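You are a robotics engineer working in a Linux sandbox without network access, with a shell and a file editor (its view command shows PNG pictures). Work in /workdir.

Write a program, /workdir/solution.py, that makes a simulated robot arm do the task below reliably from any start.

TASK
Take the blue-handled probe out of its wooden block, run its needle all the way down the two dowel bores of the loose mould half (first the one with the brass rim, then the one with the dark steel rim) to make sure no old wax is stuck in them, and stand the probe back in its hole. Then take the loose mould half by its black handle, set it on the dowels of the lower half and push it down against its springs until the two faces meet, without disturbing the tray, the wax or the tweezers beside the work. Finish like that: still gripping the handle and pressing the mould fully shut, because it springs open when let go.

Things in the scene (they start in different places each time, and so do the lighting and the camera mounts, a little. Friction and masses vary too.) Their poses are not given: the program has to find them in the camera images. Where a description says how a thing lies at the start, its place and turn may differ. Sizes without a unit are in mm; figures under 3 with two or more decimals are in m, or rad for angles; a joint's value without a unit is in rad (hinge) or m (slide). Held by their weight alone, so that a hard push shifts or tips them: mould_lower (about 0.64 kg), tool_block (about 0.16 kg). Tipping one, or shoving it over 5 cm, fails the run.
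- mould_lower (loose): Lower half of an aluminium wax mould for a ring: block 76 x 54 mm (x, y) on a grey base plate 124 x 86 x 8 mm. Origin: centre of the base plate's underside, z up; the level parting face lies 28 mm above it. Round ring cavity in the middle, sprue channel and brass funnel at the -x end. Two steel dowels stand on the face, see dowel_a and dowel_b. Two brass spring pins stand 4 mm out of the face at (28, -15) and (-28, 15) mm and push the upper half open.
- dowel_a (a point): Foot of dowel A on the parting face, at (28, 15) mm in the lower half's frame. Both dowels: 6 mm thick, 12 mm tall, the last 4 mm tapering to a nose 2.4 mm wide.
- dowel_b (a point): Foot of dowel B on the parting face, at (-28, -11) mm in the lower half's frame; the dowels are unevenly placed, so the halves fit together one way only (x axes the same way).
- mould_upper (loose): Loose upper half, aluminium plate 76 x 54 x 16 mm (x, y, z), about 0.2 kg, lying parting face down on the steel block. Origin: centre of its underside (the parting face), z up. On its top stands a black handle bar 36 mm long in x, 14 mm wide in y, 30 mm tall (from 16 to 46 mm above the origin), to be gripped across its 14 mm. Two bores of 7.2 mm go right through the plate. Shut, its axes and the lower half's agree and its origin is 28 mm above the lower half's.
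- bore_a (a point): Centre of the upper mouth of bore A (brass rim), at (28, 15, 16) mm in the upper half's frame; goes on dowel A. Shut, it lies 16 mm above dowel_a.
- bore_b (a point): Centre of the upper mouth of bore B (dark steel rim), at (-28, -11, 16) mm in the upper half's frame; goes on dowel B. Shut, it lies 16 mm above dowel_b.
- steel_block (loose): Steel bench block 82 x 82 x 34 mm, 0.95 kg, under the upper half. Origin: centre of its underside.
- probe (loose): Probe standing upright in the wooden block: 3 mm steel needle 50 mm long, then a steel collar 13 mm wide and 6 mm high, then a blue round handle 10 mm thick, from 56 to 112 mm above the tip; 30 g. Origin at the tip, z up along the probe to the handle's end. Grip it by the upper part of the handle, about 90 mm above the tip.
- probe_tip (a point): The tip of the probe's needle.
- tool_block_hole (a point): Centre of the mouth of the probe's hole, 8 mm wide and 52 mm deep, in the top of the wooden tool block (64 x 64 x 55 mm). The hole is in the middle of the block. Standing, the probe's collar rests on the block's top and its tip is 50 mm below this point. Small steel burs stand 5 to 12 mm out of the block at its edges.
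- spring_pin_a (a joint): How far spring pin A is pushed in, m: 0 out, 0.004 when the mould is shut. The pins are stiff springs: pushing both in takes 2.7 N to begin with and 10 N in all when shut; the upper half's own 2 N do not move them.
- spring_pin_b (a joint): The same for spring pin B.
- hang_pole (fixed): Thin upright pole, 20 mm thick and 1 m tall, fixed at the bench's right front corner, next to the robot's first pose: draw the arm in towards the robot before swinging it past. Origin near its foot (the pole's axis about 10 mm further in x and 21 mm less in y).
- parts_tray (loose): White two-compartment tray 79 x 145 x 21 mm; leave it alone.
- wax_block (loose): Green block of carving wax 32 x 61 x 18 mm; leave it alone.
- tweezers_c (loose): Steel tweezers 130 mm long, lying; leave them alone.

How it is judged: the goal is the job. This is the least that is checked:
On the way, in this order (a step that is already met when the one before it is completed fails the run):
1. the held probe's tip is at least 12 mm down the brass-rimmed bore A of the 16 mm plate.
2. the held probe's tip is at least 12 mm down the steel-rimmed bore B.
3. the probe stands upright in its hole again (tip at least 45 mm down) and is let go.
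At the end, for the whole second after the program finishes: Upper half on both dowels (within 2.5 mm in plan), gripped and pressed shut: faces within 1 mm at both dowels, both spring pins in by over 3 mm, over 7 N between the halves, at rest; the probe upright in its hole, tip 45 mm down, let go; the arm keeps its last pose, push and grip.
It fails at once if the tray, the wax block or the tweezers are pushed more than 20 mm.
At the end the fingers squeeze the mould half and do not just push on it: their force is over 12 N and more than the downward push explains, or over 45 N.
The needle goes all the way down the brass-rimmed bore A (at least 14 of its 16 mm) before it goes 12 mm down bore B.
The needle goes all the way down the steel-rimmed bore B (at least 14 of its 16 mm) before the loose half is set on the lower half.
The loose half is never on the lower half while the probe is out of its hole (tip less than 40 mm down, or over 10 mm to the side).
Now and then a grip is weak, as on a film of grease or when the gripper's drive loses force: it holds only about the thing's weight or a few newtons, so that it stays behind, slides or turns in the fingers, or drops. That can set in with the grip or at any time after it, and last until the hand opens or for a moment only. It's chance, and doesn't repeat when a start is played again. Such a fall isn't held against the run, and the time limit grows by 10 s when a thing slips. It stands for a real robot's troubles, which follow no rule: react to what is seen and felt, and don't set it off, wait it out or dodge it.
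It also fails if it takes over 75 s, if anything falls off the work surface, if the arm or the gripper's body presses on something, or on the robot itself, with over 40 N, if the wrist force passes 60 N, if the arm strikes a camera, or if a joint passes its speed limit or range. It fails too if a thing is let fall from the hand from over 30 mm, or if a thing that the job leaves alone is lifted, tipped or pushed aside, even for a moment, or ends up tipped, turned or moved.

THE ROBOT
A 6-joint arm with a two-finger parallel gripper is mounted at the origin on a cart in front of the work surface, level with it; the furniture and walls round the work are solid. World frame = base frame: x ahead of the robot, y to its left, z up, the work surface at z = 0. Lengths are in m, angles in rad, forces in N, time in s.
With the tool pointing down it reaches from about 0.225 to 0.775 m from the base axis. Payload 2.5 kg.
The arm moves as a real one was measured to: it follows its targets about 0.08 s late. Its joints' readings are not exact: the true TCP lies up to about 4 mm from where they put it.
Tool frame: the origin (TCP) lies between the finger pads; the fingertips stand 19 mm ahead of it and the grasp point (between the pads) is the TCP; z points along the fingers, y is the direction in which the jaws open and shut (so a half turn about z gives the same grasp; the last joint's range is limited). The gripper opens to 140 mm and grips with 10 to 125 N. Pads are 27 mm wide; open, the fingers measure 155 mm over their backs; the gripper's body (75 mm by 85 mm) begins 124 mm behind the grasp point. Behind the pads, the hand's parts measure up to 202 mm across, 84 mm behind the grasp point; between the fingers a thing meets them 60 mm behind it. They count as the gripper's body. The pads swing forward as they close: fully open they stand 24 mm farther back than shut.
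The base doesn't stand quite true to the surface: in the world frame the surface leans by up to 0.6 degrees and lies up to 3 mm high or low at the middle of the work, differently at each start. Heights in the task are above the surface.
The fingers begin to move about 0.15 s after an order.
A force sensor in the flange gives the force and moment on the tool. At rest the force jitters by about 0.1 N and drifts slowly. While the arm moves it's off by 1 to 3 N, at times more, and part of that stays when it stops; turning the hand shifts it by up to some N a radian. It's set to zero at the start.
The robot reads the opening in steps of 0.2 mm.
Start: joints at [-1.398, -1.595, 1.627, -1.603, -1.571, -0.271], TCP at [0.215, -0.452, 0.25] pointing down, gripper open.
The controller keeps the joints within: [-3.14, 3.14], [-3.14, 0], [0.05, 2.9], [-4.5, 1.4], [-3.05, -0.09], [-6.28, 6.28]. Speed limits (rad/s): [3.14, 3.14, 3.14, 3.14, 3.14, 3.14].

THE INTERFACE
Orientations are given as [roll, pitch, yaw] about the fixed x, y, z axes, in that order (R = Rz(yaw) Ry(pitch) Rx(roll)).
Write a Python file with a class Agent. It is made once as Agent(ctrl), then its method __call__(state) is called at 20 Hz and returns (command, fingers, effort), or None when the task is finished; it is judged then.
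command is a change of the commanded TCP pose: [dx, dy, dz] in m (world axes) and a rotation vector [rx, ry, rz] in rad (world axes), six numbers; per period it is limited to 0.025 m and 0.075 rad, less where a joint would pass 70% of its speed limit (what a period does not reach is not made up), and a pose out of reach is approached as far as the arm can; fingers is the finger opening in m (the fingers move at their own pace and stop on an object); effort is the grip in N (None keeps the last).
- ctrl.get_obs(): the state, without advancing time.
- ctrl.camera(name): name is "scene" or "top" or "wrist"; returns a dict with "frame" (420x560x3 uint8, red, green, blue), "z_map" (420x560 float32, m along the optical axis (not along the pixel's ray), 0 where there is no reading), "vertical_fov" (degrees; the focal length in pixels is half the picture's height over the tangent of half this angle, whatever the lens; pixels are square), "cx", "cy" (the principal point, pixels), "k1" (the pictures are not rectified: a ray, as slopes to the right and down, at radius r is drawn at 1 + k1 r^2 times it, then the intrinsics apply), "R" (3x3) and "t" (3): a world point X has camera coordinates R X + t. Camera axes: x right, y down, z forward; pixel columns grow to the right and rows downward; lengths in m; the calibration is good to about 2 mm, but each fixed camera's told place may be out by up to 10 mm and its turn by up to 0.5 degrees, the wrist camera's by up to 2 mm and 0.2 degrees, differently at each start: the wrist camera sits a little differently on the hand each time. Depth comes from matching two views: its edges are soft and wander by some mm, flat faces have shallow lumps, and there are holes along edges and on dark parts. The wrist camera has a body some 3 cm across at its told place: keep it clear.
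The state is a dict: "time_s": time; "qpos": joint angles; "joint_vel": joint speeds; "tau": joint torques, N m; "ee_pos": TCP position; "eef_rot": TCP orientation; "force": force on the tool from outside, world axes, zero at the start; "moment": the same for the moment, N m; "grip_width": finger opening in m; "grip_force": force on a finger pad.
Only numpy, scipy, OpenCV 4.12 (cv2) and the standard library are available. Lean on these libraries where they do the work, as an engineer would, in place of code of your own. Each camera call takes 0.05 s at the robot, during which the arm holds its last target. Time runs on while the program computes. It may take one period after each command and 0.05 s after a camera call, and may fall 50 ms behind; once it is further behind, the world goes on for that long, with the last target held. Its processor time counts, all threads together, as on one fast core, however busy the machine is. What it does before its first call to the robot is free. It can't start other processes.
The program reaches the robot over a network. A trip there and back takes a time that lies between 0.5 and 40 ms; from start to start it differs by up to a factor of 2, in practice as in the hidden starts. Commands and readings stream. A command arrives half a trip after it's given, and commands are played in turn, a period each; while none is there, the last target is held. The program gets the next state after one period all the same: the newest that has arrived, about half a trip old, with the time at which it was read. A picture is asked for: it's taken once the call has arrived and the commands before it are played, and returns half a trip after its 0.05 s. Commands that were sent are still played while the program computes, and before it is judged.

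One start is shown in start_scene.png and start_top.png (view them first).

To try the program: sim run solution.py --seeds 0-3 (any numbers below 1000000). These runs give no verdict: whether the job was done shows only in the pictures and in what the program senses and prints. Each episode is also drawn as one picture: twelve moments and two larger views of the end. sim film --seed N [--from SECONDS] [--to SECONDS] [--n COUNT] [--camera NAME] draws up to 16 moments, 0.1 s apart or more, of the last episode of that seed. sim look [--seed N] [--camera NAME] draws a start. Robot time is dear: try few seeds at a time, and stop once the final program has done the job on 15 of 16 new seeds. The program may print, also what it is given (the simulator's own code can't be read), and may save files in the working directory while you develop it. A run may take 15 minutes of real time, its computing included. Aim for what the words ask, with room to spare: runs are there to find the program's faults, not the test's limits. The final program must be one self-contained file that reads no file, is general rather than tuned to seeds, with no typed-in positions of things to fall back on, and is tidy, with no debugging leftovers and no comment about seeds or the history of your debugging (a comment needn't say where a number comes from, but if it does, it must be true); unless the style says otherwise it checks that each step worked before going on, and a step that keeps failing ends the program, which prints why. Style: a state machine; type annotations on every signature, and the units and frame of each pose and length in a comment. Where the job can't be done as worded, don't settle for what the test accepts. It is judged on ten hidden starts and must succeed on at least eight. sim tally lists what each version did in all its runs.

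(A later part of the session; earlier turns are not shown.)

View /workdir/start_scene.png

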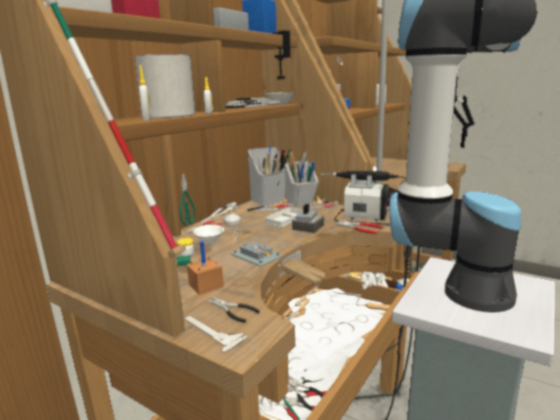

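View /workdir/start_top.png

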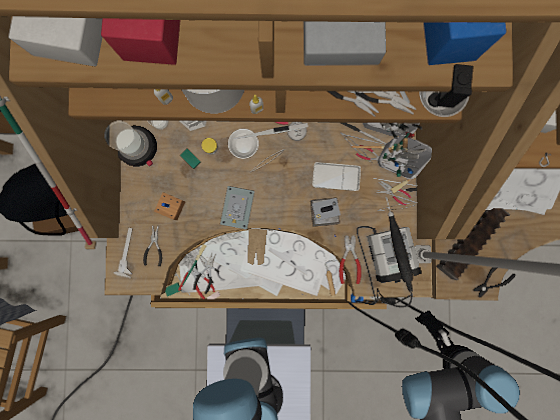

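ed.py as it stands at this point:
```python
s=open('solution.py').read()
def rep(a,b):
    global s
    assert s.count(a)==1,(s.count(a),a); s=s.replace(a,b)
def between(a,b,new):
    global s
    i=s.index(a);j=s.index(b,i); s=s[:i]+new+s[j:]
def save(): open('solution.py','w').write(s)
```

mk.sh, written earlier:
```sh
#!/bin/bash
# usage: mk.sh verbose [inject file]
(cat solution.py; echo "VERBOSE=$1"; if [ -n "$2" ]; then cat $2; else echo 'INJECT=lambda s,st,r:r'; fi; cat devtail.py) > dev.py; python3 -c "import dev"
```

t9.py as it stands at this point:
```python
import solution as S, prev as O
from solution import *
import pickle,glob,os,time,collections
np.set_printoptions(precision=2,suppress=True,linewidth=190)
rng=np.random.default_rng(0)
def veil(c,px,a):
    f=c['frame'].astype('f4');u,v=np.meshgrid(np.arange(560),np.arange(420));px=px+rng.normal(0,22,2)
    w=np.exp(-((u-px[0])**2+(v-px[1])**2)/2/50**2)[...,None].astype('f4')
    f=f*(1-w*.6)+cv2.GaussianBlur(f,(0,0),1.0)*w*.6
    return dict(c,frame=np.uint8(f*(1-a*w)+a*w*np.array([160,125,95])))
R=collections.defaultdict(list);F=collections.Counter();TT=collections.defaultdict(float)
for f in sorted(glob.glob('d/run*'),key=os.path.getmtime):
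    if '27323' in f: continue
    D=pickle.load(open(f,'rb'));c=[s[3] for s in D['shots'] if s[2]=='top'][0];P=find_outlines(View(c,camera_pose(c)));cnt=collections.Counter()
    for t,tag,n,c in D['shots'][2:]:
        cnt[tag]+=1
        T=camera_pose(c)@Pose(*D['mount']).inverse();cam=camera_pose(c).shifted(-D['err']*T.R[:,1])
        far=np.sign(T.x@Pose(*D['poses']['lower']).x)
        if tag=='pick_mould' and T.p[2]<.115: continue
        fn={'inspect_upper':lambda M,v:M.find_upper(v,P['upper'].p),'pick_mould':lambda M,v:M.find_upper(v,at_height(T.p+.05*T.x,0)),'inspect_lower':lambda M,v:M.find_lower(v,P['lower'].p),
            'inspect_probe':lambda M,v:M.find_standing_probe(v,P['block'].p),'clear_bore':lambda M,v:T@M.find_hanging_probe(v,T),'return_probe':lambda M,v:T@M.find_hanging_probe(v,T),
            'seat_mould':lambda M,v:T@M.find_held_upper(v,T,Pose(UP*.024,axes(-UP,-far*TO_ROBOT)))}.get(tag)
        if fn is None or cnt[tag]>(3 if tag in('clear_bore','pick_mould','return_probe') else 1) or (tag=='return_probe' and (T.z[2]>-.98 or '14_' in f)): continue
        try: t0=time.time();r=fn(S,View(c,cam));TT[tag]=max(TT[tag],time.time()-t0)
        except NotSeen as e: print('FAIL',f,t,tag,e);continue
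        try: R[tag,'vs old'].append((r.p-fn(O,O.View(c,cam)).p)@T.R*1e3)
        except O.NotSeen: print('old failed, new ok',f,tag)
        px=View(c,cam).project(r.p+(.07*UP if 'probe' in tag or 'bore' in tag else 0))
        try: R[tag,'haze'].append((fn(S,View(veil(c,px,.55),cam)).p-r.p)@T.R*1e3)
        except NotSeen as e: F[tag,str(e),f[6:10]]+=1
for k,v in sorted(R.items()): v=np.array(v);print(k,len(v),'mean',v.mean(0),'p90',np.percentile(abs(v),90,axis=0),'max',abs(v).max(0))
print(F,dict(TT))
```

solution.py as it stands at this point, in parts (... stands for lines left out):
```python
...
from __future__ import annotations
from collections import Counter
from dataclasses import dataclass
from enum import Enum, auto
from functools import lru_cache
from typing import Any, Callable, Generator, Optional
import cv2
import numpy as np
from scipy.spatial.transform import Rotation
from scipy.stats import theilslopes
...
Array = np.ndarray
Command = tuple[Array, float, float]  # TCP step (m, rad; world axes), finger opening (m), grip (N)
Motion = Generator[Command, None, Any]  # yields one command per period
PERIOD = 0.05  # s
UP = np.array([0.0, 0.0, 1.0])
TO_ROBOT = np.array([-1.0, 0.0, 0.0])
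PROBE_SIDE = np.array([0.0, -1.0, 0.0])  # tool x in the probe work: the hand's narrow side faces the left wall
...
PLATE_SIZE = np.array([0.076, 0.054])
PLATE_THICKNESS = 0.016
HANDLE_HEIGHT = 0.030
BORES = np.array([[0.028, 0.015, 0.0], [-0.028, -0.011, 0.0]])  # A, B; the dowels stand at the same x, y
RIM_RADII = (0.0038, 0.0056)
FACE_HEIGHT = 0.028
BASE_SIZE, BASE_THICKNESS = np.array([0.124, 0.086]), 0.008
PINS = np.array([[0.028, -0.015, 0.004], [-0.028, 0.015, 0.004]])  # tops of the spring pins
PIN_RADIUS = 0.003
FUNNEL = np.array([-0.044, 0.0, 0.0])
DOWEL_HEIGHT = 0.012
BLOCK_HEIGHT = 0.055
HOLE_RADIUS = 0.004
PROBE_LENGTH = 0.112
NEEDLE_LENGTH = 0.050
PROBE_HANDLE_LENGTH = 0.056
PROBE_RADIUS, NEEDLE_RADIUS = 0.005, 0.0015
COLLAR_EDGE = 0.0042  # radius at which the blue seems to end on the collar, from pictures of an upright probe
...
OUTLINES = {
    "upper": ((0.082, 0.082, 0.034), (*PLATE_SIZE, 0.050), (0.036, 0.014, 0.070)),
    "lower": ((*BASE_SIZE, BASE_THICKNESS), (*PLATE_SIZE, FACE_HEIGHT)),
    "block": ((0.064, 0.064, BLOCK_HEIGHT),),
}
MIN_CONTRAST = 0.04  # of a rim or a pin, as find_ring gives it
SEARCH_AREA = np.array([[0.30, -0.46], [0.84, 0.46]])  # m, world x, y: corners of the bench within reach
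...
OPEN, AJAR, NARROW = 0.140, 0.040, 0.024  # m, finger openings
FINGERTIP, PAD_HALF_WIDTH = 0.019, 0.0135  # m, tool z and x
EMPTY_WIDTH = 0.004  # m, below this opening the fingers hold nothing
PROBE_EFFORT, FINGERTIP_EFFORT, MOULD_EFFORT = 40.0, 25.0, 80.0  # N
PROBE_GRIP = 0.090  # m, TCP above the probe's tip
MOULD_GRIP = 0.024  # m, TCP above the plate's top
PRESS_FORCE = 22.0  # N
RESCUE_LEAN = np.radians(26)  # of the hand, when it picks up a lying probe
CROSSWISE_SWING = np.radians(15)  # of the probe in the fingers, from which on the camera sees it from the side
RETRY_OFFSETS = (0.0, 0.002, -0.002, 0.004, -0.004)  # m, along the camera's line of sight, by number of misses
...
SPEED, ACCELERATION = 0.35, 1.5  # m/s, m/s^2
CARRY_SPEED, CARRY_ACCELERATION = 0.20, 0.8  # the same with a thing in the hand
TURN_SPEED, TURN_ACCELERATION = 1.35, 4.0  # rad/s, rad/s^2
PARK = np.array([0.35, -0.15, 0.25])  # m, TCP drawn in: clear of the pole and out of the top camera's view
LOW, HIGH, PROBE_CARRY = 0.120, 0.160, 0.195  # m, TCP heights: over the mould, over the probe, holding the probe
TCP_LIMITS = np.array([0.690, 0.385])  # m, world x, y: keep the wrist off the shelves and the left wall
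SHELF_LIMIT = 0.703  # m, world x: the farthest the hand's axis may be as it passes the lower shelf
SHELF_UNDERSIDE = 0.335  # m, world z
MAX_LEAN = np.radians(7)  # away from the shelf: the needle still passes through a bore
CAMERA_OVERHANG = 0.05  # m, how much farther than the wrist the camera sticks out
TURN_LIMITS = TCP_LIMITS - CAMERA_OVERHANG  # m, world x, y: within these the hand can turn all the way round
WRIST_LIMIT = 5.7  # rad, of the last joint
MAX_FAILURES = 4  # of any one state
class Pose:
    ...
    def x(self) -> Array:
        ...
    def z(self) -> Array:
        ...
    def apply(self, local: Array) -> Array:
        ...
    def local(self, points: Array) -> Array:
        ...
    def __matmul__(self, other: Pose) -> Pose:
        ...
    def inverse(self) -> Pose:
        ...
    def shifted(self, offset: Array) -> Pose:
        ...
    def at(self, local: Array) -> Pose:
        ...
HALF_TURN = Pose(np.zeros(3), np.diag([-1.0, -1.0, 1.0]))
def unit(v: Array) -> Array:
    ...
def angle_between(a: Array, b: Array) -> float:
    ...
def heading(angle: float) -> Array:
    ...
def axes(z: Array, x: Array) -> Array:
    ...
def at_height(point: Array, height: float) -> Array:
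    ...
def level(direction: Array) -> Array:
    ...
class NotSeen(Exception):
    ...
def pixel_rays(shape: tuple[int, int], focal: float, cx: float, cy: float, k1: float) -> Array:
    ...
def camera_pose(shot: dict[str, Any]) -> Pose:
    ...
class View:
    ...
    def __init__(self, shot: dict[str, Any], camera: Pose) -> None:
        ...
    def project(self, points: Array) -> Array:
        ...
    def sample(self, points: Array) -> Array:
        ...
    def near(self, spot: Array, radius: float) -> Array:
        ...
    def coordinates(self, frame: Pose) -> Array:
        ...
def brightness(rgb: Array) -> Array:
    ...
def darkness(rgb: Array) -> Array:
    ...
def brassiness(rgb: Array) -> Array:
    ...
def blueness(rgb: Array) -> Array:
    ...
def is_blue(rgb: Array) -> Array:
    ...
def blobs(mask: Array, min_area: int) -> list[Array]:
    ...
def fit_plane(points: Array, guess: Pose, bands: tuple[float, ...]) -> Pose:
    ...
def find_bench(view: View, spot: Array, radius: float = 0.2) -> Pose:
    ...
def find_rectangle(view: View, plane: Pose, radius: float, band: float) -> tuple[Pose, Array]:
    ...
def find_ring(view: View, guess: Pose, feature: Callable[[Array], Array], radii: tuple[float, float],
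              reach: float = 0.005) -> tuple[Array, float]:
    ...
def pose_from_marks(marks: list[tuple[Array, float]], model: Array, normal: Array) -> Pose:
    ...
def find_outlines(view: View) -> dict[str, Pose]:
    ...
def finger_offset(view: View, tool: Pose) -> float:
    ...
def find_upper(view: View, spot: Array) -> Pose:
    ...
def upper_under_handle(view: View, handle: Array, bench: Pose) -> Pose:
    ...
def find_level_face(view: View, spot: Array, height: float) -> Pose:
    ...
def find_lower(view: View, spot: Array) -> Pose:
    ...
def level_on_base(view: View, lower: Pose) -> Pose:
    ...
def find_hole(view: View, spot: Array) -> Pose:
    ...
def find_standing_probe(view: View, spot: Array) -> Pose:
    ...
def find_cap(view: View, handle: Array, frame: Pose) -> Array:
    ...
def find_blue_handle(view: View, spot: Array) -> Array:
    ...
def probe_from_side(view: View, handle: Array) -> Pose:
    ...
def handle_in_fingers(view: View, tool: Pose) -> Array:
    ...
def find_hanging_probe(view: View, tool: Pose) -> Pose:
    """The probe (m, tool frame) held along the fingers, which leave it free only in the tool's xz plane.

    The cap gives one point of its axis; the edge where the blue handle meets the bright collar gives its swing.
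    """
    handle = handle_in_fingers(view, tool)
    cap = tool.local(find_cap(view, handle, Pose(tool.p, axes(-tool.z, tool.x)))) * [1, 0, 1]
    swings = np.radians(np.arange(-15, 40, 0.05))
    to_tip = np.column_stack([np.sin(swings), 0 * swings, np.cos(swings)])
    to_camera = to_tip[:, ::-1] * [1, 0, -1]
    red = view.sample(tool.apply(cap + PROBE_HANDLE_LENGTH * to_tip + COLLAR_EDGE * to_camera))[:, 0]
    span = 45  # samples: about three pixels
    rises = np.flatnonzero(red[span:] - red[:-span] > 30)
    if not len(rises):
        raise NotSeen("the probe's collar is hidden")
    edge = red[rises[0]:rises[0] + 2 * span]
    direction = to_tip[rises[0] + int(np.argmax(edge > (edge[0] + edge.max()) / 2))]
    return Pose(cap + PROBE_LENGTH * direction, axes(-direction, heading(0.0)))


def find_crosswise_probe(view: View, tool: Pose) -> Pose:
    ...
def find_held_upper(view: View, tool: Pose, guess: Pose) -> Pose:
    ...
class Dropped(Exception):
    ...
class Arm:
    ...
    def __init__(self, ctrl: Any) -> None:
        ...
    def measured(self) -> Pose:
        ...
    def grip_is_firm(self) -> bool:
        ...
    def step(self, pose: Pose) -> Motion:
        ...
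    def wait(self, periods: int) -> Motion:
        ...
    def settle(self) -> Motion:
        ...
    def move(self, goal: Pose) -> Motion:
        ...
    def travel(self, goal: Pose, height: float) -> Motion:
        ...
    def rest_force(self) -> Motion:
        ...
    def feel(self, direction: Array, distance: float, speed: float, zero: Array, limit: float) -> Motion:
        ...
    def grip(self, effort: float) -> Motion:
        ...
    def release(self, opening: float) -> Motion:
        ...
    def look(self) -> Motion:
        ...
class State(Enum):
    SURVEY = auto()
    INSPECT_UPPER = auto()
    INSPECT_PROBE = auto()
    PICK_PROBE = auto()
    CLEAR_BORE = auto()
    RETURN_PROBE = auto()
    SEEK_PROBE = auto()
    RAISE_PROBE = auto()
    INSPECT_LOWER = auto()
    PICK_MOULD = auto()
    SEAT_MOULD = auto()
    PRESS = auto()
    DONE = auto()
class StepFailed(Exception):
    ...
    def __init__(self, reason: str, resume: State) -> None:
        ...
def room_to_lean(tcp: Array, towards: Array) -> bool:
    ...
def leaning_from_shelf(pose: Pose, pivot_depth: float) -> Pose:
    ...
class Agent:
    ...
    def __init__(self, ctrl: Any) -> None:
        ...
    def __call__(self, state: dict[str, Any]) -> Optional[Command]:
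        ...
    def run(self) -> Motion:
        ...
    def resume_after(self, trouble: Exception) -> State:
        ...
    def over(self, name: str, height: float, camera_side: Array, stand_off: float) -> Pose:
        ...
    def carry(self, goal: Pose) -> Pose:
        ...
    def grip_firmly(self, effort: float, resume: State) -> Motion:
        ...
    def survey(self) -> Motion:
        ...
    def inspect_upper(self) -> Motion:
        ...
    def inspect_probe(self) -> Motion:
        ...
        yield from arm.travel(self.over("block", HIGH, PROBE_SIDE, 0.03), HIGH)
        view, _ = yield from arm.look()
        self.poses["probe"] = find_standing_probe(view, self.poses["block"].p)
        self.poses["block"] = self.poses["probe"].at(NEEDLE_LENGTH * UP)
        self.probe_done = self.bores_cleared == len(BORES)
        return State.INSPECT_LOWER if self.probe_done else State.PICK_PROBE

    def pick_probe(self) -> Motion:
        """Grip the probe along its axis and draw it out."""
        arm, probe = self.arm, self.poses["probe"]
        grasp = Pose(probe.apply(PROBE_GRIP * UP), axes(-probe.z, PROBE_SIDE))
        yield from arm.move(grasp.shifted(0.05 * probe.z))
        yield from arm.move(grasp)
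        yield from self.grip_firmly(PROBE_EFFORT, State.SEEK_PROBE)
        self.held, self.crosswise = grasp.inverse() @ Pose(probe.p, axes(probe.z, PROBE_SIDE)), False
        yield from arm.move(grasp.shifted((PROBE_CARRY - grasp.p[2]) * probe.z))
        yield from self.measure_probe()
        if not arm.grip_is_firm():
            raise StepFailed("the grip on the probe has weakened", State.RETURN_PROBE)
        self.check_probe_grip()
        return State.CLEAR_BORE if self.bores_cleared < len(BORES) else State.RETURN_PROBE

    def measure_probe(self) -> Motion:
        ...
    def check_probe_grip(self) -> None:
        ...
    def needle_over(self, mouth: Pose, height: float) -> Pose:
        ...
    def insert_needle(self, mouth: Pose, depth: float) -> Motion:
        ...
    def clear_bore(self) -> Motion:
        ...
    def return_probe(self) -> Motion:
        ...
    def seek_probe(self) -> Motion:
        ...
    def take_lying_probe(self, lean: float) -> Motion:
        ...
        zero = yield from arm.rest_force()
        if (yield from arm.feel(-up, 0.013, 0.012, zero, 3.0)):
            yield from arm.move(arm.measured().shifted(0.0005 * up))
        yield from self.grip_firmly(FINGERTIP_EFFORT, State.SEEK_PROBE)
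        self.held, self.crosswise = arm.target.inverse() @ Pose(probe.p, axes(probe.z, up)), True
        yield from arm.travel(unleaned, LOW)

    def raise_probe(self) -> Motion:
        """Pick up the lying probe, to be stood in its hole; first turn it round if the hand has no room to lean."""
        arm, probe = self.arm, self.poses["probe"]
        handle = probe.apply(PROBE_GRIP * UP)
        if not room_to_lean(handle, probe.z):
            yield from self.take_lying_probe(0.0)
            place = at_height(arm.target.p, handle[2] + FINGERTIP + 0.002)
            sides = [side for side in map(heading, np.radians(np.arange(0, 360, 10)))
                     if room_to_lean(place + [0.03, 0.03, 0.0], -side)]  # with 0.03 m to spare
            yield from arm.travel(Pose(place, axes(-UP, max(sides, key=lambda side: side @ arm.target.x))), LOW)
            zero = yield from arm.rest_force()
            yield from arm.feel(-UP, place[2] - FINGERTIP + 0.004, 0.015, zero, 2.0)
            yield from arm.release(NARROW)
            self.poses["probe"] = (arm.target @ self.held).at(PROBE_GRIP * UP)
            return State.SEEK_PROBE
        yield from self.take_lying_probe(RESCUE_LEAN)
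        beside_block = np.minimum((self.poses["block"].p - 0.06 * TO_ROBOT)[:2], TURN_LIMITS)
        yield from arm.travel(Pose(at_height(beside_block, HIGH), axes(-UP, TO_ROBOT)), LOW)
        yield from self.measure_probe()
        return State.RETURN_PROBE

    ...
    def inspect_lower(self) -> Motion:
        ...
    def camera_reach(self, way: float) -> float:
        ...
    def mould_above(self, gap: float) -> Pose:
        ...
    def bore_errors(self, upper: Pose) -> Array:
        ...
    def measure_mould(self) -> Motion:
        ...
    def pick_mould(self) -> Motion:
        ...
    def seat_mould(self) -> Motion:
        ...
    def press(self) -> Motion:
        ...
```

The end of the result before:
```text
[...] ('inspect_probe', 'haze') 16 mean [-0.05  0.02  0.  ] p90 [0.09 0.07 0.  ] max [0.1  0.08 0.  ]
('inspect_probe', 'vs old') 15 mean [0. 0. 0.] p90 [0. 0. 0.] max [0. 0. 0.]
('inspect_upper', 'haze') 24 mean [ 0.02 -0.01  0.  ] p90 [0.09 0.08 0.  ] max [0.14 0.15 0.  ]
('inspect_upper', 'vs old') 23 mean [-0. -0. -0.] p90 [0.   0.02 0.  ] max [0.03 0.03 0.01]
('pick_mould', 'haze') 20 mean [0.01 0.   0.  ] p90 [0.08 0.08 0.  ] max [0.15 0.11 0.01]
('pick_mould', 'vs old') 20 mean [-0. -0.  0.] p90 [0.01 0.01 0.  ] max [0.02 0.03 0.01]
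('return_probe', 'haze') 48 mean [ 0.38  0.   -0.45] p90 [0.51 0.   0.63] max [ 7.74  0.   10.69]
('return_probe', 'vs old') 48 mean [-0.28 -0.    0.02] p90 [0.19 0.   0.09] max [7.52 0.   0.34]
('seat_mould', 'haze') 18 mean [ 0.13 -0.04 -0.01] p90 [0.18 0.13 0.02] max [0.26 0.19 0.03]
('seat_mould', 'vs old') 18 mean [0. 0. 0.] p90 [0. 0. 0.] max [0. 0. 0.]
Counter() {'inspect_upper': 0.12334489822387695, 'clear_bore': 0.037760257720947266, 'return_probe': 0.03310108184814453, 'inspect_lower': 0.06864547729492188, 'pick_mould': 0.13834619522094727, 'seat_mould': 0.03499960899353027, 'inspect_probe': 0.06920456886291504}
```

```bash
cd /workdir; cat > t10.py <<'E'
exec(open('t9.py').read().split("R=coll")[0])
ims=[];n_=0;E=[]
for f in sorted(glob.glob('d/run*'),key=os.path.getmtime):
    D=pickle.load(open(f,'rb'))
    for t,tag,n,c in D['shots'][2:]:
        T=camera_pose(c)@Pose(*D['mount']).inverse();cam=camera_pose(c).shifted(-D['err']*T.R[:,1])
        if tag not in('clear_bore','return_probe','pick_probe') or T.z[2]>-.98 or '14_' in f: continue
        try: o=O.find_hanging_probe(O.View(c,cam),T)
        except O.NotSeen: continue
        if abs(o.p[0])>.01: continue
        for k,cc in enumerate((c,veil(c,np.array([295,265]),.55))):
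            v=View(cc,cam);n_+=1
            try: r=find_hanging_probe(v,T)
            except NotSeen as e: print(f,t,k,e);continue
            E.append(r.p-o.p)
            if abs(r.p-o.p).max()>.0012:
                print(f[6:10],round(t,1),tag,k,o.p*1e3,r.p*1e3,r.apply(UP*.112)*1e3)
                im=cv2.resize(cc['frame'][210:300,265:320,::-1],None,fx=5,fy=5,interpolation=cv2.INTER_CUBIC);ims.append(im)
print(n_,np.percentile(abs(np.array(E))*1e3,[90,99],axis=0))
if ims: cv2.imwrite('b.png',np.hstack(ims[:7]))
E
python3 t10.py | tail -40
```

View /workdir/b.png

```text
-131 17.7 return_probe 0 [-0.91  0.   90.21] [-8.41  0.   89.88] [  0.48   0.   -21.77]
-131 21.7 return_probe 0 [-0.86  0.   90.17] [-8.38  0.   89.83] [  0.5    0.   -21.82]
53_2 14.5 clear_bore 1 [-0.54  0.   90.24] [ 0.3   0.   86.06] [  2.45   0.   -25.92]
-205 8.2 clear_bore 1 [-0.64  0.   89.26] [ 1.27 -0.   79.38] [  5.18   0.   -32.55]
-205 9.0 clear_bore 1 [-0.66  0.   89.69] [ 0.85 -0.   81.22] [  4.36   0.   -30.72]
-205 11.3 clear_bore 1 [-0.6   0.   89.59] [ 0.45 -0.   84.33] [  2.89   0.   -27.64]
-205 12.5 clear_bore 1 [-0.75  0.   89.65] [ 0.92 -0.   80.96] [  4.44   0.   -30.99]
-205 13.2 clear_bore 1 [-0.7   0.   89.54] [ 0.25  0.   84.55] [  2.79   0.   -27.42]
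89_2 60.2 clear_bore 0 [-0.61  0.   90.01] [-7.83  0.   89.9 ] [ -0.21   0.   -21.84]
-80_ 6.6 pick_probe 1 [-0.82  0.   90.21] [-0.26  0.   88.19] [  1.01   0.   -23.8 ]
-80_ 18.0 return_probe 1 [-1.35  0.   91.25] [-1.18  0.   90.02] [-11.23   0.   -21.53]
d/run_-134_28097.pkl 10.95 1 the probe is not between the fingers
-134 11.6 clear_bore 0 [ -6.42  -0.   102.02] [-11.52  -0.   135.28] [-9.37  0.   23.3 ]
-134 11.6 clear_bore 1 [ -6.42  -0.   102.02] [ -0.13   0.   141.48] [-24.66   0.    32.19]
-134 20.3 return_probe 0 [-1.15  0.   86.74] [-8.26  0.   86.45] [ -0.06   0.   -25.25]
484 [[0.18 0.   0.16]
 [5.31 0.   5.84]]
```

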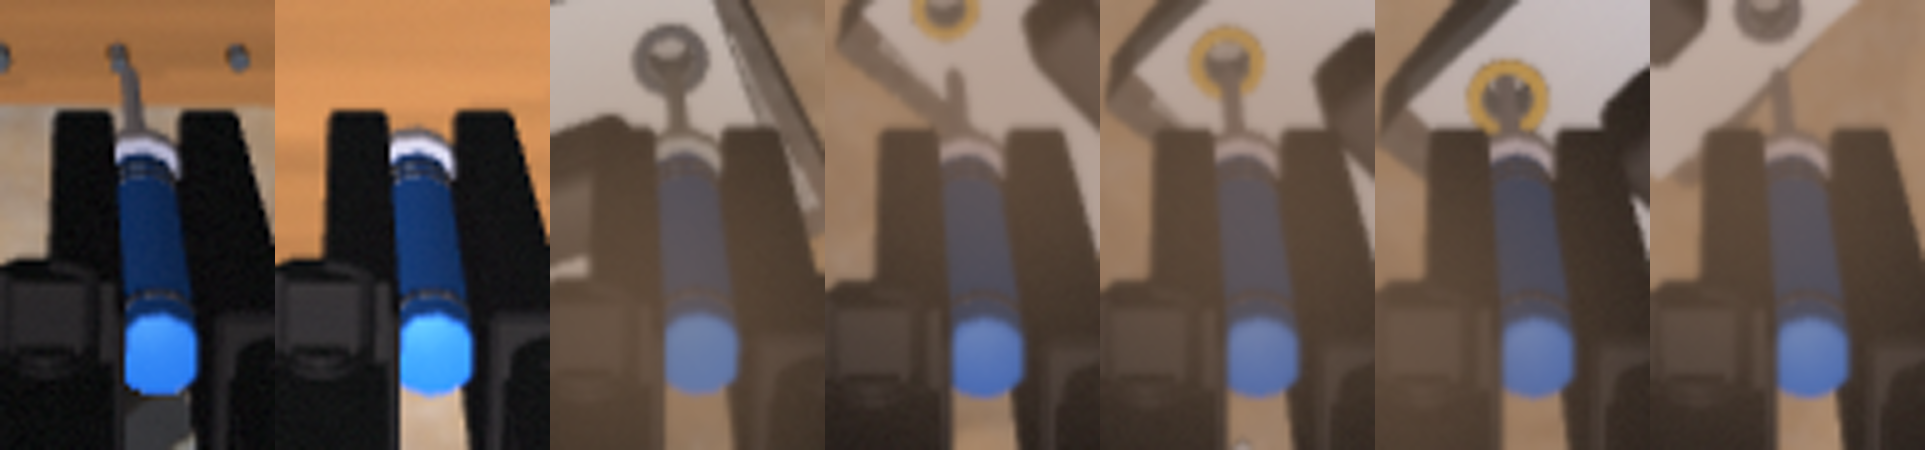

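```bash
cd /workdir; python3 - <<'E'
from ed import *
rep('''    handle = handle_in_fingers(view, tool)
    cap = tool.local(find_cap(view, handle, Pose''','''    handle = handle_in_fingers(view, tool)
    clear_of_pads = handle[abs(tool.local(handle)[:, 1]) < PROBE_RADIUS / 2]
    if len(clear_of_pads) < 30:
        raise NotSeen("the probe is beside the fingers")
    cap = tool.local(find_cap(view, clear_of_pads, Pose''')
between("    span = 45  #","    return Pose(cap + PROBE_LENGTH * direction",'''    span = 45  # samples: about three pixels
    rise = red[span:] - red[:-span]
    if rise.max() < 20:
        raise NotSeen("the probe's collar is hidden")
    first = int(np.argmax(rise >= 20))  # the collar, or a glint on the rings just before it
    nearby = rise[first:first + 5 * span]
    start = first + int(np.argmax(nearby > 0.5 * nearby.max()))
    edge = red[start:start + 2 * span]
    direction = to_tip[start + int(np.argmax(edge > (edge[0] + edge.max()) / 2))]
''')
save()
E
python3 t10.py | tail; python3 - <<'E'
exec(open('/workdir/t9.py').read().split("R=coll")[0])
for f in ('d/run_14_28026.pkl','d/run_-134_28097.pkl','d/run_-134_28110.pkl','d/run_77_27233.pkl','d/run_89_27222.pkl'):
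    D=pickle.load(open(f,'rb'))
    for t,tag,n,c in D['shots'][2:]:
        T=camera_pose(c)@Pose(*D['mount']).inverse();cam=camera_pose(c).shifted(-D['err']*T.R[:,1])
        if tag=='raise_probe' or (tag=='return_probe' and T.z[2]>-.95 and t<42 and not('14_' in f and t>22)):
            print(f[6:10],round(t,1),S.find_crosswise_probe(View(c,cam),T).p*1e3,O.find_crosswise_probe(O.View(c,cam),T).p*1e3)
E
```

```text
-134 10.9 clear_bore 0 [  0.01   0.   136.91] [ -1.4    0.   157.92] [-32.45   0.    50.31]
d/run_-134_28097.pkl 10.95 1 the probe is not between the fingers
-134 11.6 clear_bore 0 [ -6.42  -0.   102.02] [ -2.61   0.   159.  ] [-33.29   0.    51.29]
-134 11.6 clear_bore 1 [ -6.42  -0.   102.02] [ -2.54   0.   158.95] [-33.41   0.    51.29]
484 [[0.16 0.   0.33]
 [0.28 0.   0.68]]
14_2 21.3 [60.29  0.   68.96] [59.97  0.   68.41]
14_2 21.3 [61.24  0.   70.12] [60.53  0.   69.26]
-134 39.8 [73.91  0.   57.78] [72.44  0.   56.94]
-134 40.8 [73.23  0.   57.34] [72.51  0.   57.05]
77_2 36.7 [72.11  0.   54.74] [72.09  0.   54.73]
77_2 38.7 [72.37  0.   54.29] [72.39  0.   54.3 ]
77_2 38.7 [72.34  0.   54.76] [71.87  0.   54.62]
77_2 39.6 [72.11  0.   54.32] [72.12  0.   54.33]
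89_2 38.0 [70.82  0.   59.4 ] [70.63  0.   59.41]
89_2 39.9 [70.52  0.   59.89] [73.05  0.   61.25]
89_2 39.9 [69.78  0.   59.36] [71.05  0.   60.11]
89_2 40.8 [71.    0.   59.65] [70.73  0.   59.54]
```

```bash
cd /workdir; awk 'length>120' solution.py; md5sum solution.py; sim run solution.py --seeds 301,302,400-405 | grep -v -E "drawn|printed"
```

```text
270022f7b71266d31ce453c12a82f1b9  solution.py
seed 301: ran (37.5 s, 0.1 s of it while the program computed)
  peaks (forces smoothed over 0.04 s; joint_speed as a share of its limit): {'wrist_N': 19.64, 'joint_speed': 0.42}
    Bore A: needle 17.1 mm down.
    Bore B: needle 16.7 mm down.
    Pressing with 21.1 N, gap 0.1 mm, grip 81 N.
    36.1 s: bores cleared, probe back, mould pressed shut.
seed 302: ran (41.93 s, 0.08 s of it while the program computed)
  peaks (forces smoothed over 0.04 s; joint_speed as a share of its limit): {'wrist_N': 19.86, 'joint_speed': 0.45}
    Bore A: needle 17.8 mm down.
    Bore B: needle 17.4 mm down.
    Pressing with 21.0 N, gap -0.0 mm, grip 82 N.
    40.6 s: bores cleared, probe back, mould pressed shut.
seed 400: ran (37.99 s, 0.17 s of it while the program computed)
  peaks (forces smoothed over 0.04 s; joint_speed as a share of its limit): {'wrist_N': 18.49, 'joint_speed': 0.42}
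    Bore A: needle 17.8 mm down.
    Bore B: needle 17.4 mm down.
    Pressing with 20.8 N, gap 0.0 mm, grip 81 N.
    36.6 s: bores cleared, probe back, mould pressed shut.
seed 401: ran (38.83 s, 0.22 s of it while the program computed)
  peaks (forces smoothed over 0.04 s; joint_speed as a share of its limit): {'wrist_N': 18.25, 'joint_speed': 0.51}
    Bore A: needle 17.5 mm down.
    Bore B: needle 17.0 mm down.
    Pressing with 21.0 N, gap 0.1 mm, grip 82 N.
    37.5 s: bores cleared, probe back, mould pressed shut.
seed 402: ran (36.78 s)
  peaks (forces smoothed over 0.04 s; joint_speed as a share of its limit): {'wrist_N': 19.35, 'joint_speed': 0.5}
    Bore A: needle 17.2 mm down.
    Bore B: needle 16.7 mm down.
    Pressing with 20.8 N, gap 0.1 mm, grip 87 N.
    35.4 s: bores cleared, probe back, mould pressed shut.
seed 403: ran (37.43 s, 0.13 s of it while the program computed)
  peaks (forces smoothed over 0.04 s; joint_speed as a share of its limit): {'wrist_N': 19.11, 'joint_speed': 0.51}
    Bore A: needle 17.4 mm down.
    Bore B: needle 17.2 mm down.
    Pressing with 21.2 N, gap -0.0 mm, grip 81 N.
    36.1 s: bores cleared, probe back, mould pressed shut.
seed 404: ran (36.17 s, 0.08 s of it while the program computed)
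  peaks (forces smoothed over 0.04 s; joint_speed as a share of its limit): {'wrist_N': 18.74, 'joint_speed': 0.42}
    Bore A: needle 17.0 mm down.
    Bore B: needle 17.7 mm down.
    Pressing with 21.2 N, gap 0.1 mm, grip 81 N.
    34.8 s: bores cleared, probe back, mould pressed shut.
seed 405: ran (37.27 s, 0.1 s of it while the program computed)
  peaks (forces smoothed over 0.04 s; joint_speed as a share of its limit): {'wrist_N': 19.28, 'joint_speed': 0.52}
    Bore A: needle 16.9 mm down.
    Bore B: needle 16.8 mm down.
    Pressing with 21.0 N, gap 0.1 mm, grip 81 N.
    35.9 s: bores cleared, probe back, mould pressed shut.
8 run
```

```bash
cd /workdir; sim run solution.py --seeds 406-415 | grep -v -E "drawn|printed"; python3 - <<'E'
import cv2,glob,numpy as np
ims=[]
for s in range(400,416):
    im=cv2.imread(glob.glob('pics/film_*_%d.png'%s)[0]);t=im[675:,600:][110:300,110:480];w=im[675:,:600][130:320,235:385]
    x=np.hstack([t,w]);cv2.putText(x,str(s),(5,180),0,.6,(0,0,255),2);ims.append(x)
cv2.imwrite('c.png',np.vstack([np.hstack(ims[i:i+4]) for i in range(0,16,4)]))
E
```

View /workdir/c.png

```text
seed 406: ran (38.45 s, 0.13 s of it while the program computed)
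  peaks (forces smoothed over 0.04 s; joint_speed as a share of its limit): {'wrist_N': 19.47, 'joint_speed': 0.42}
    Bore A: needle 16.5 mm down.
    Bore B: needle 17.2 mm down.
    Pressing with 21.2 N, gap 0.2 mm, grip 81 N.
    37.1 s: bores cleared, probe back, mould pressed shut.
seed 407: ran (40.95 s, 0.12 s of it while the program computed)
  peaks (forces smoothed over 0.04 s; joint_speed as a share of its limit): {'wrist_N': 19.44, 'joint_speed': 0.48}
    Bore A: needle 17.8 mm down.
    Bore B: needle 17.1 mm down.
    Pressing with 21.1 N, gap 0.2 mm, grip 81 N.
    39.6 s: bores cleared, probe back, mould pressed shut.
seed 408: ran (40.91 s, 0.09 s of it while the program computed)
  peaks (forces smoothed over 0.04 s; joint_speed as a share of its limit): {'wrist_N': 18.61, 'joint_speed': 0.5}
    Bore A: needle 17.5 mm down.
    Bore B: needle 17.3 mm down.
    Pressing with 21.1 N, gap 0.1 mm, grip 82 N.
    39.5 s: bores cleared, probe back, mould pressed shut.
seed 409: ran (35.63 s, 0.06 s of it while the program computed)
  peaks (forces smoothed over 0.04 s; joint_speed as a share of its limit): {'wrist_N': 18.68, 'joint_speed': 0.42}
    Bore A: needle 16.6 mm down.
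    Bore B: needle 17.2 mm down.
    Pressing with 21.0 N, gap 0.1 mm, grip 87 N.
    34.3 s: bores cleared, probe back, mould pressed shut.
seed 410: ran (37.94 s)
  peaks (forces smoothed over 0.04 s; joint_speed as a share of its limit): {'wrist_N': 18.59, 'joint_speed': 0.48}
    Bore A: needle 17.1 mm down.
    Bore B: needle 17.5 mm down.
    Pressing with 20.8 N, gap 0.1 mm, grip 82 N.
    36.6 s: bores cleared, probe back, mould pressed shut.
seed 411: ran (40.32 s, 0.07 s of it while the program computed)
  peaks (forces smoothed over 0.04 s; joint_speed as a share of its limit): {'wrist_N': 19.89, 'joint_speed': 0.49}
    Bore A: needle 17.0 mm down.
    Bore B: needle 16.8 mm down.
    Pressing with 21.1 N, gap 0.1 mm, grip 82 N.
    39.0 s: bores cleared, probe back, mould pressed shut.
seed 412: ran (37.75 s)
  peaks (forces smoothed over 0.04 s; joint_speed as a share of its limit): {'wrist_N': 18.71, 'joint_speed': 0.52}
    Bore A: needle 17.1 mm down.
    Bore B: needle 17.4 mm down.
    Pressing with 20.9 N, gap 0.0 mm, grip 82 N.
    36.4 s: bores cleared, probe back, mould pressed shut.
seed 413: ran (36.13 s)
  peaks (forces smoothed over 0.04 s; joint_speed as a share of its limit): {'wrist_N': 19.57, 'joint_speed': 0.42}
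    Bore A: needle 17.0 mm down.
    Bore B: needle 17.3 mm down.
    Pressing with 21.1 N, gap 0.2 mm, grip 81 N.
    34.8 s: bores cleared, probe back, mould pressed shut.
seed 414: ran (40.55 s)
  peaks (forces smoothed over 0.04 s; joint_speed as a share of its limit): {'wrist_N': 19.37, 'joint_speed': 0.42}
    Bore A: needle 17.8 mm down.
    Bore B: needle 17.0 mm down.
    Pressing with 21.1 N, gap 0.0 mm, grip 81 N.
    39.2 s: bores cleared, probe back, mould pressed shut.
seed 415: ran (49.28 s)
  peaks (forces smoothed over 0.04 s; joint_speed as a share of its limit): {'wrist_N': 19.09, 'joint_speed': 0.42}
    6.1 s, PICK_PROBE: the grip on the probe has weakened
    Weak grip (29 N of 40 N): letting go.
    Weak grip (29 N of 40 N): letting go.
    14.6 s, PICK_PROBE: no firm grip
    Bore A: needle 17.0 mm down.
    Bore B: needle 17.4 mm down.
    Pressing with 21.4 N, gap 0.0 mm, grip 81 N.
    47.9 s: bores cleared, probe back, mould pressed shut.
10 run
```

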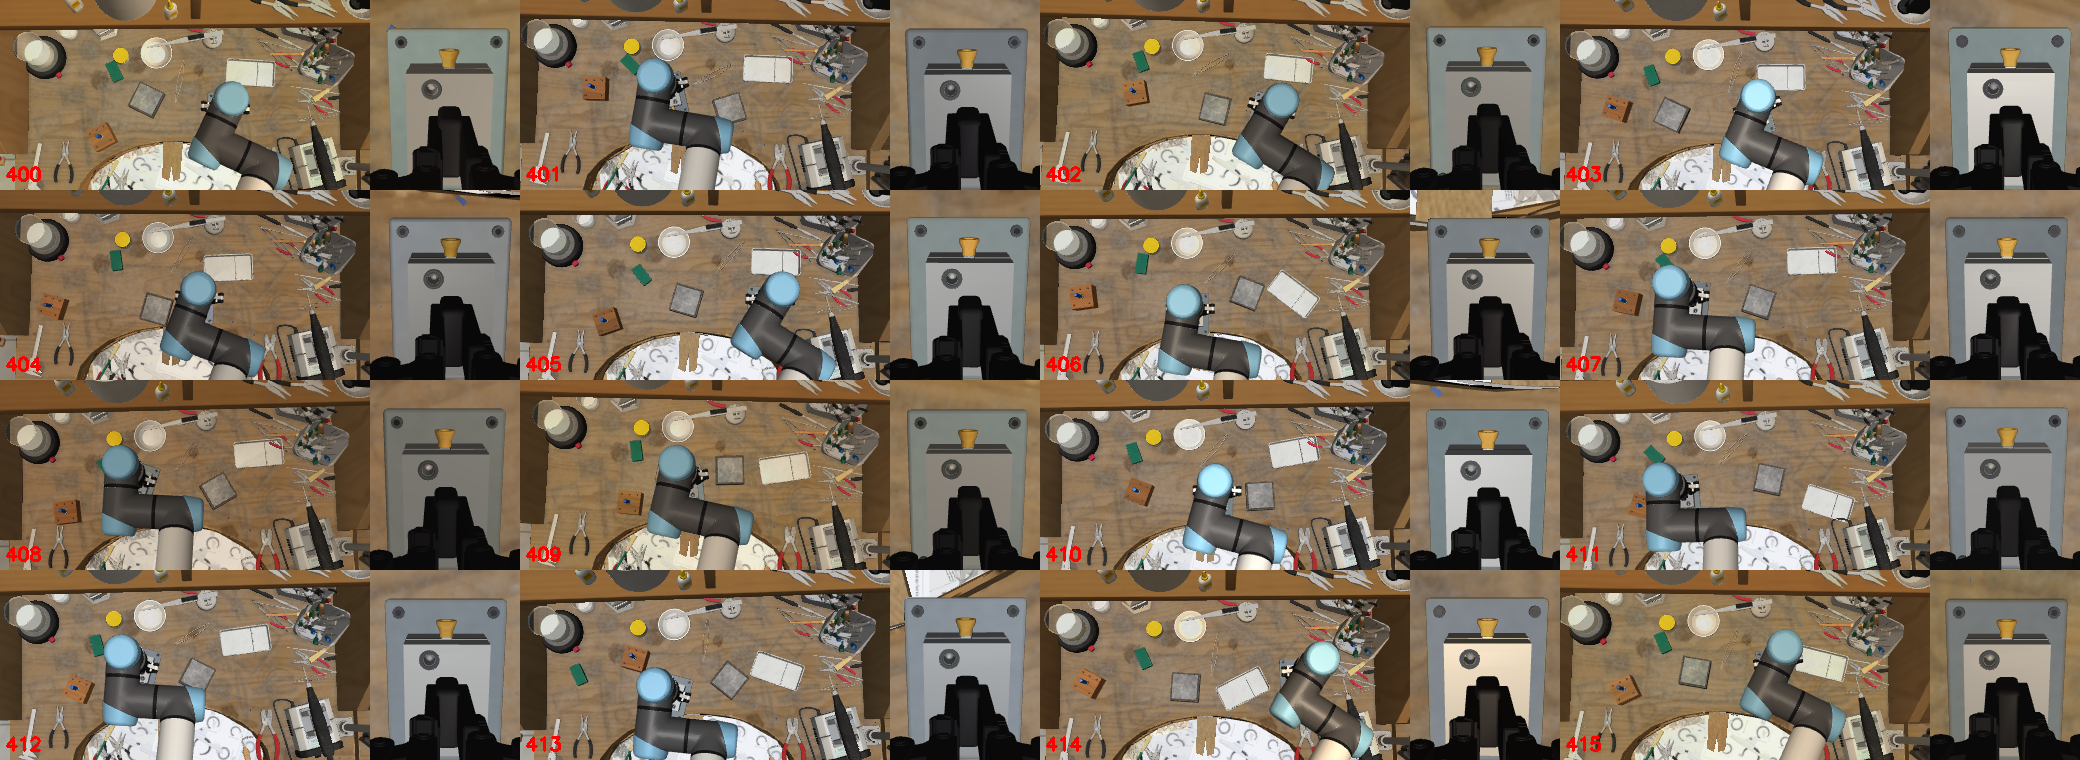

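```bash
cd /workdir; md5sum solution.py; grep -n -i -E "seed|pickle|open\(|debug|todo" solution.py; python3 - <<'E'
import ast,re
s=open('solution.py').read();t=ast.parse(s)
print('unannotated:',[n.name for n in ast.walk(t) if isinstance(n,ast.FunctionDef) and (n.returns is None or any(a.annotation is None and a.arg!='self' for a in n.args.args))])
print('unused:',[w for w in set(re.findall(r'\b[A-Z][A-Z_]{2,}\b',s))|{n.name for n in t.body if isinstance(n,ast.FunctionDef)} if len(re.findall(r'\b%s\b'%w,s))==1], len(s.splitlines()),'lines')
E
sim tally | tail -12; mkdir -p /tmp/dev && mv d [a-z].png l?.png z?.png mk.sh $(ls *.py | grep -v '^solution.py$') /tmp/dev/; rm -rf __pycache__; ls
```

```text
270022f7b71266d31ce453c12a82f1b9  solution.py
unannotated: []
unused: ['INTER_LINEAR', 'MORPH_TOPHAT', 'MORPH_OPEN', 'CC_STAT_AREA', 'TOP'] 1065 lines
version 6, dev.py: 2 runs, on seeds 8-9; peak wrist force 20 N, highest fall 189 mm, largest shift of a thing to be left alone 19 mm
version 7, dev.py: 3 runs, on seeds 8,10-11; peak wrist force 30 N, highest fall 292 mm, largest shift of a thing to be left alone 18 mm
version 8, dev.py: 3 runs, on seeds 12-14; peak wrist force 21 N, highest fall 33 mm, largest shift of a thing to be left alone 0 mm
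version 9, sv.py: 30 runs, on seeds 100-129; peak wrist force 0 N, highest fall 0 mm, largest shift of a thing to be left alone 0 mm
version 10, dev.py: 4 runs, on seeds 8,13,15-16; peak wrist force 20 N, highest fall 0 mm, largest shift of a thing to be left alone 0 mm
version 11, dev.py: 3 runs, on seeds 17-19; peak wrist force 22 N, highest fall 103 mm, largest shift of a thing to be left alone 0 mm
version 12, solution.py: 16 runs, on seeds 200-215; peak wrist force 21 N, highest fall 0 mm, largest shift of a thing to be left alone 0 mm
version 13, dev.py: 2 runs, on seeds 205,211; peak wrist force 20 N, highest fall 0 mm, largest shift of a thing to be left alone 0 mm
version 14, solution.py: 9 runs, on seeds 211,300-307; peak wrist force 21 N, highest fall 0 mm, largest shift of a thing to be left alone 0 mm
version 15, dev.py: 2 runs, on seeds 301-302; peak wrist force 20 N, highest fall 0 mm, largest shift of a thing to be left alone 0 mm
version 16, dev.py: 1 runs, on seeds 302; peak wrist force 2 N, highest fall 0 mm, largest shift of a thing to be left alone 0 mm
version 17, solution.py as it stands: 18 runs, on seeds 301-302,400-415; peak wrist force 20 N, highest fall 0 mm, largest shift of a thing to be left alone 0 mm
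pics
solution.py
start_scene.png
start_top.png
```

```bash
cd /workdir; sim tally | head -7
```

```text
versions 1-5: 18 runs
version 6, dev.py: 2 runs, on seeds 8-9; peak wrist force 20 N, highest fall 189 mm, largest shift of a thing to be left alone 19 mm
version 7, dev.py: 3 runs, on seeds 8,10-11; peak wrist force 30 N, highest fall 292 mm, largest shift of a thing to be left alone 18 mm
version 8, dev.py: 3 runs, on seeds 12-14; peak wrist force 21 N, highest fall 33 mm, largest shift of a thing to be left alone 0 mm
version 9, sv.py: 30 runs, on seeds 100-129; peak wrist force 0 N, highest fall 0 mm, largest shift of a thing to be left alone 0 mm
version 10, dev.py: 4 runs, on seeds 8,13,15-16; peak wrist force 20 N, highest fall 0 mm, largest shift of a thing to be left alone 0 mm
version 11, dev.py: 3 runs, on seeds 17-19; peak wrist force 22 N, highest fall 103 mm, largest shift of a thing to be left alone 0 mm
```

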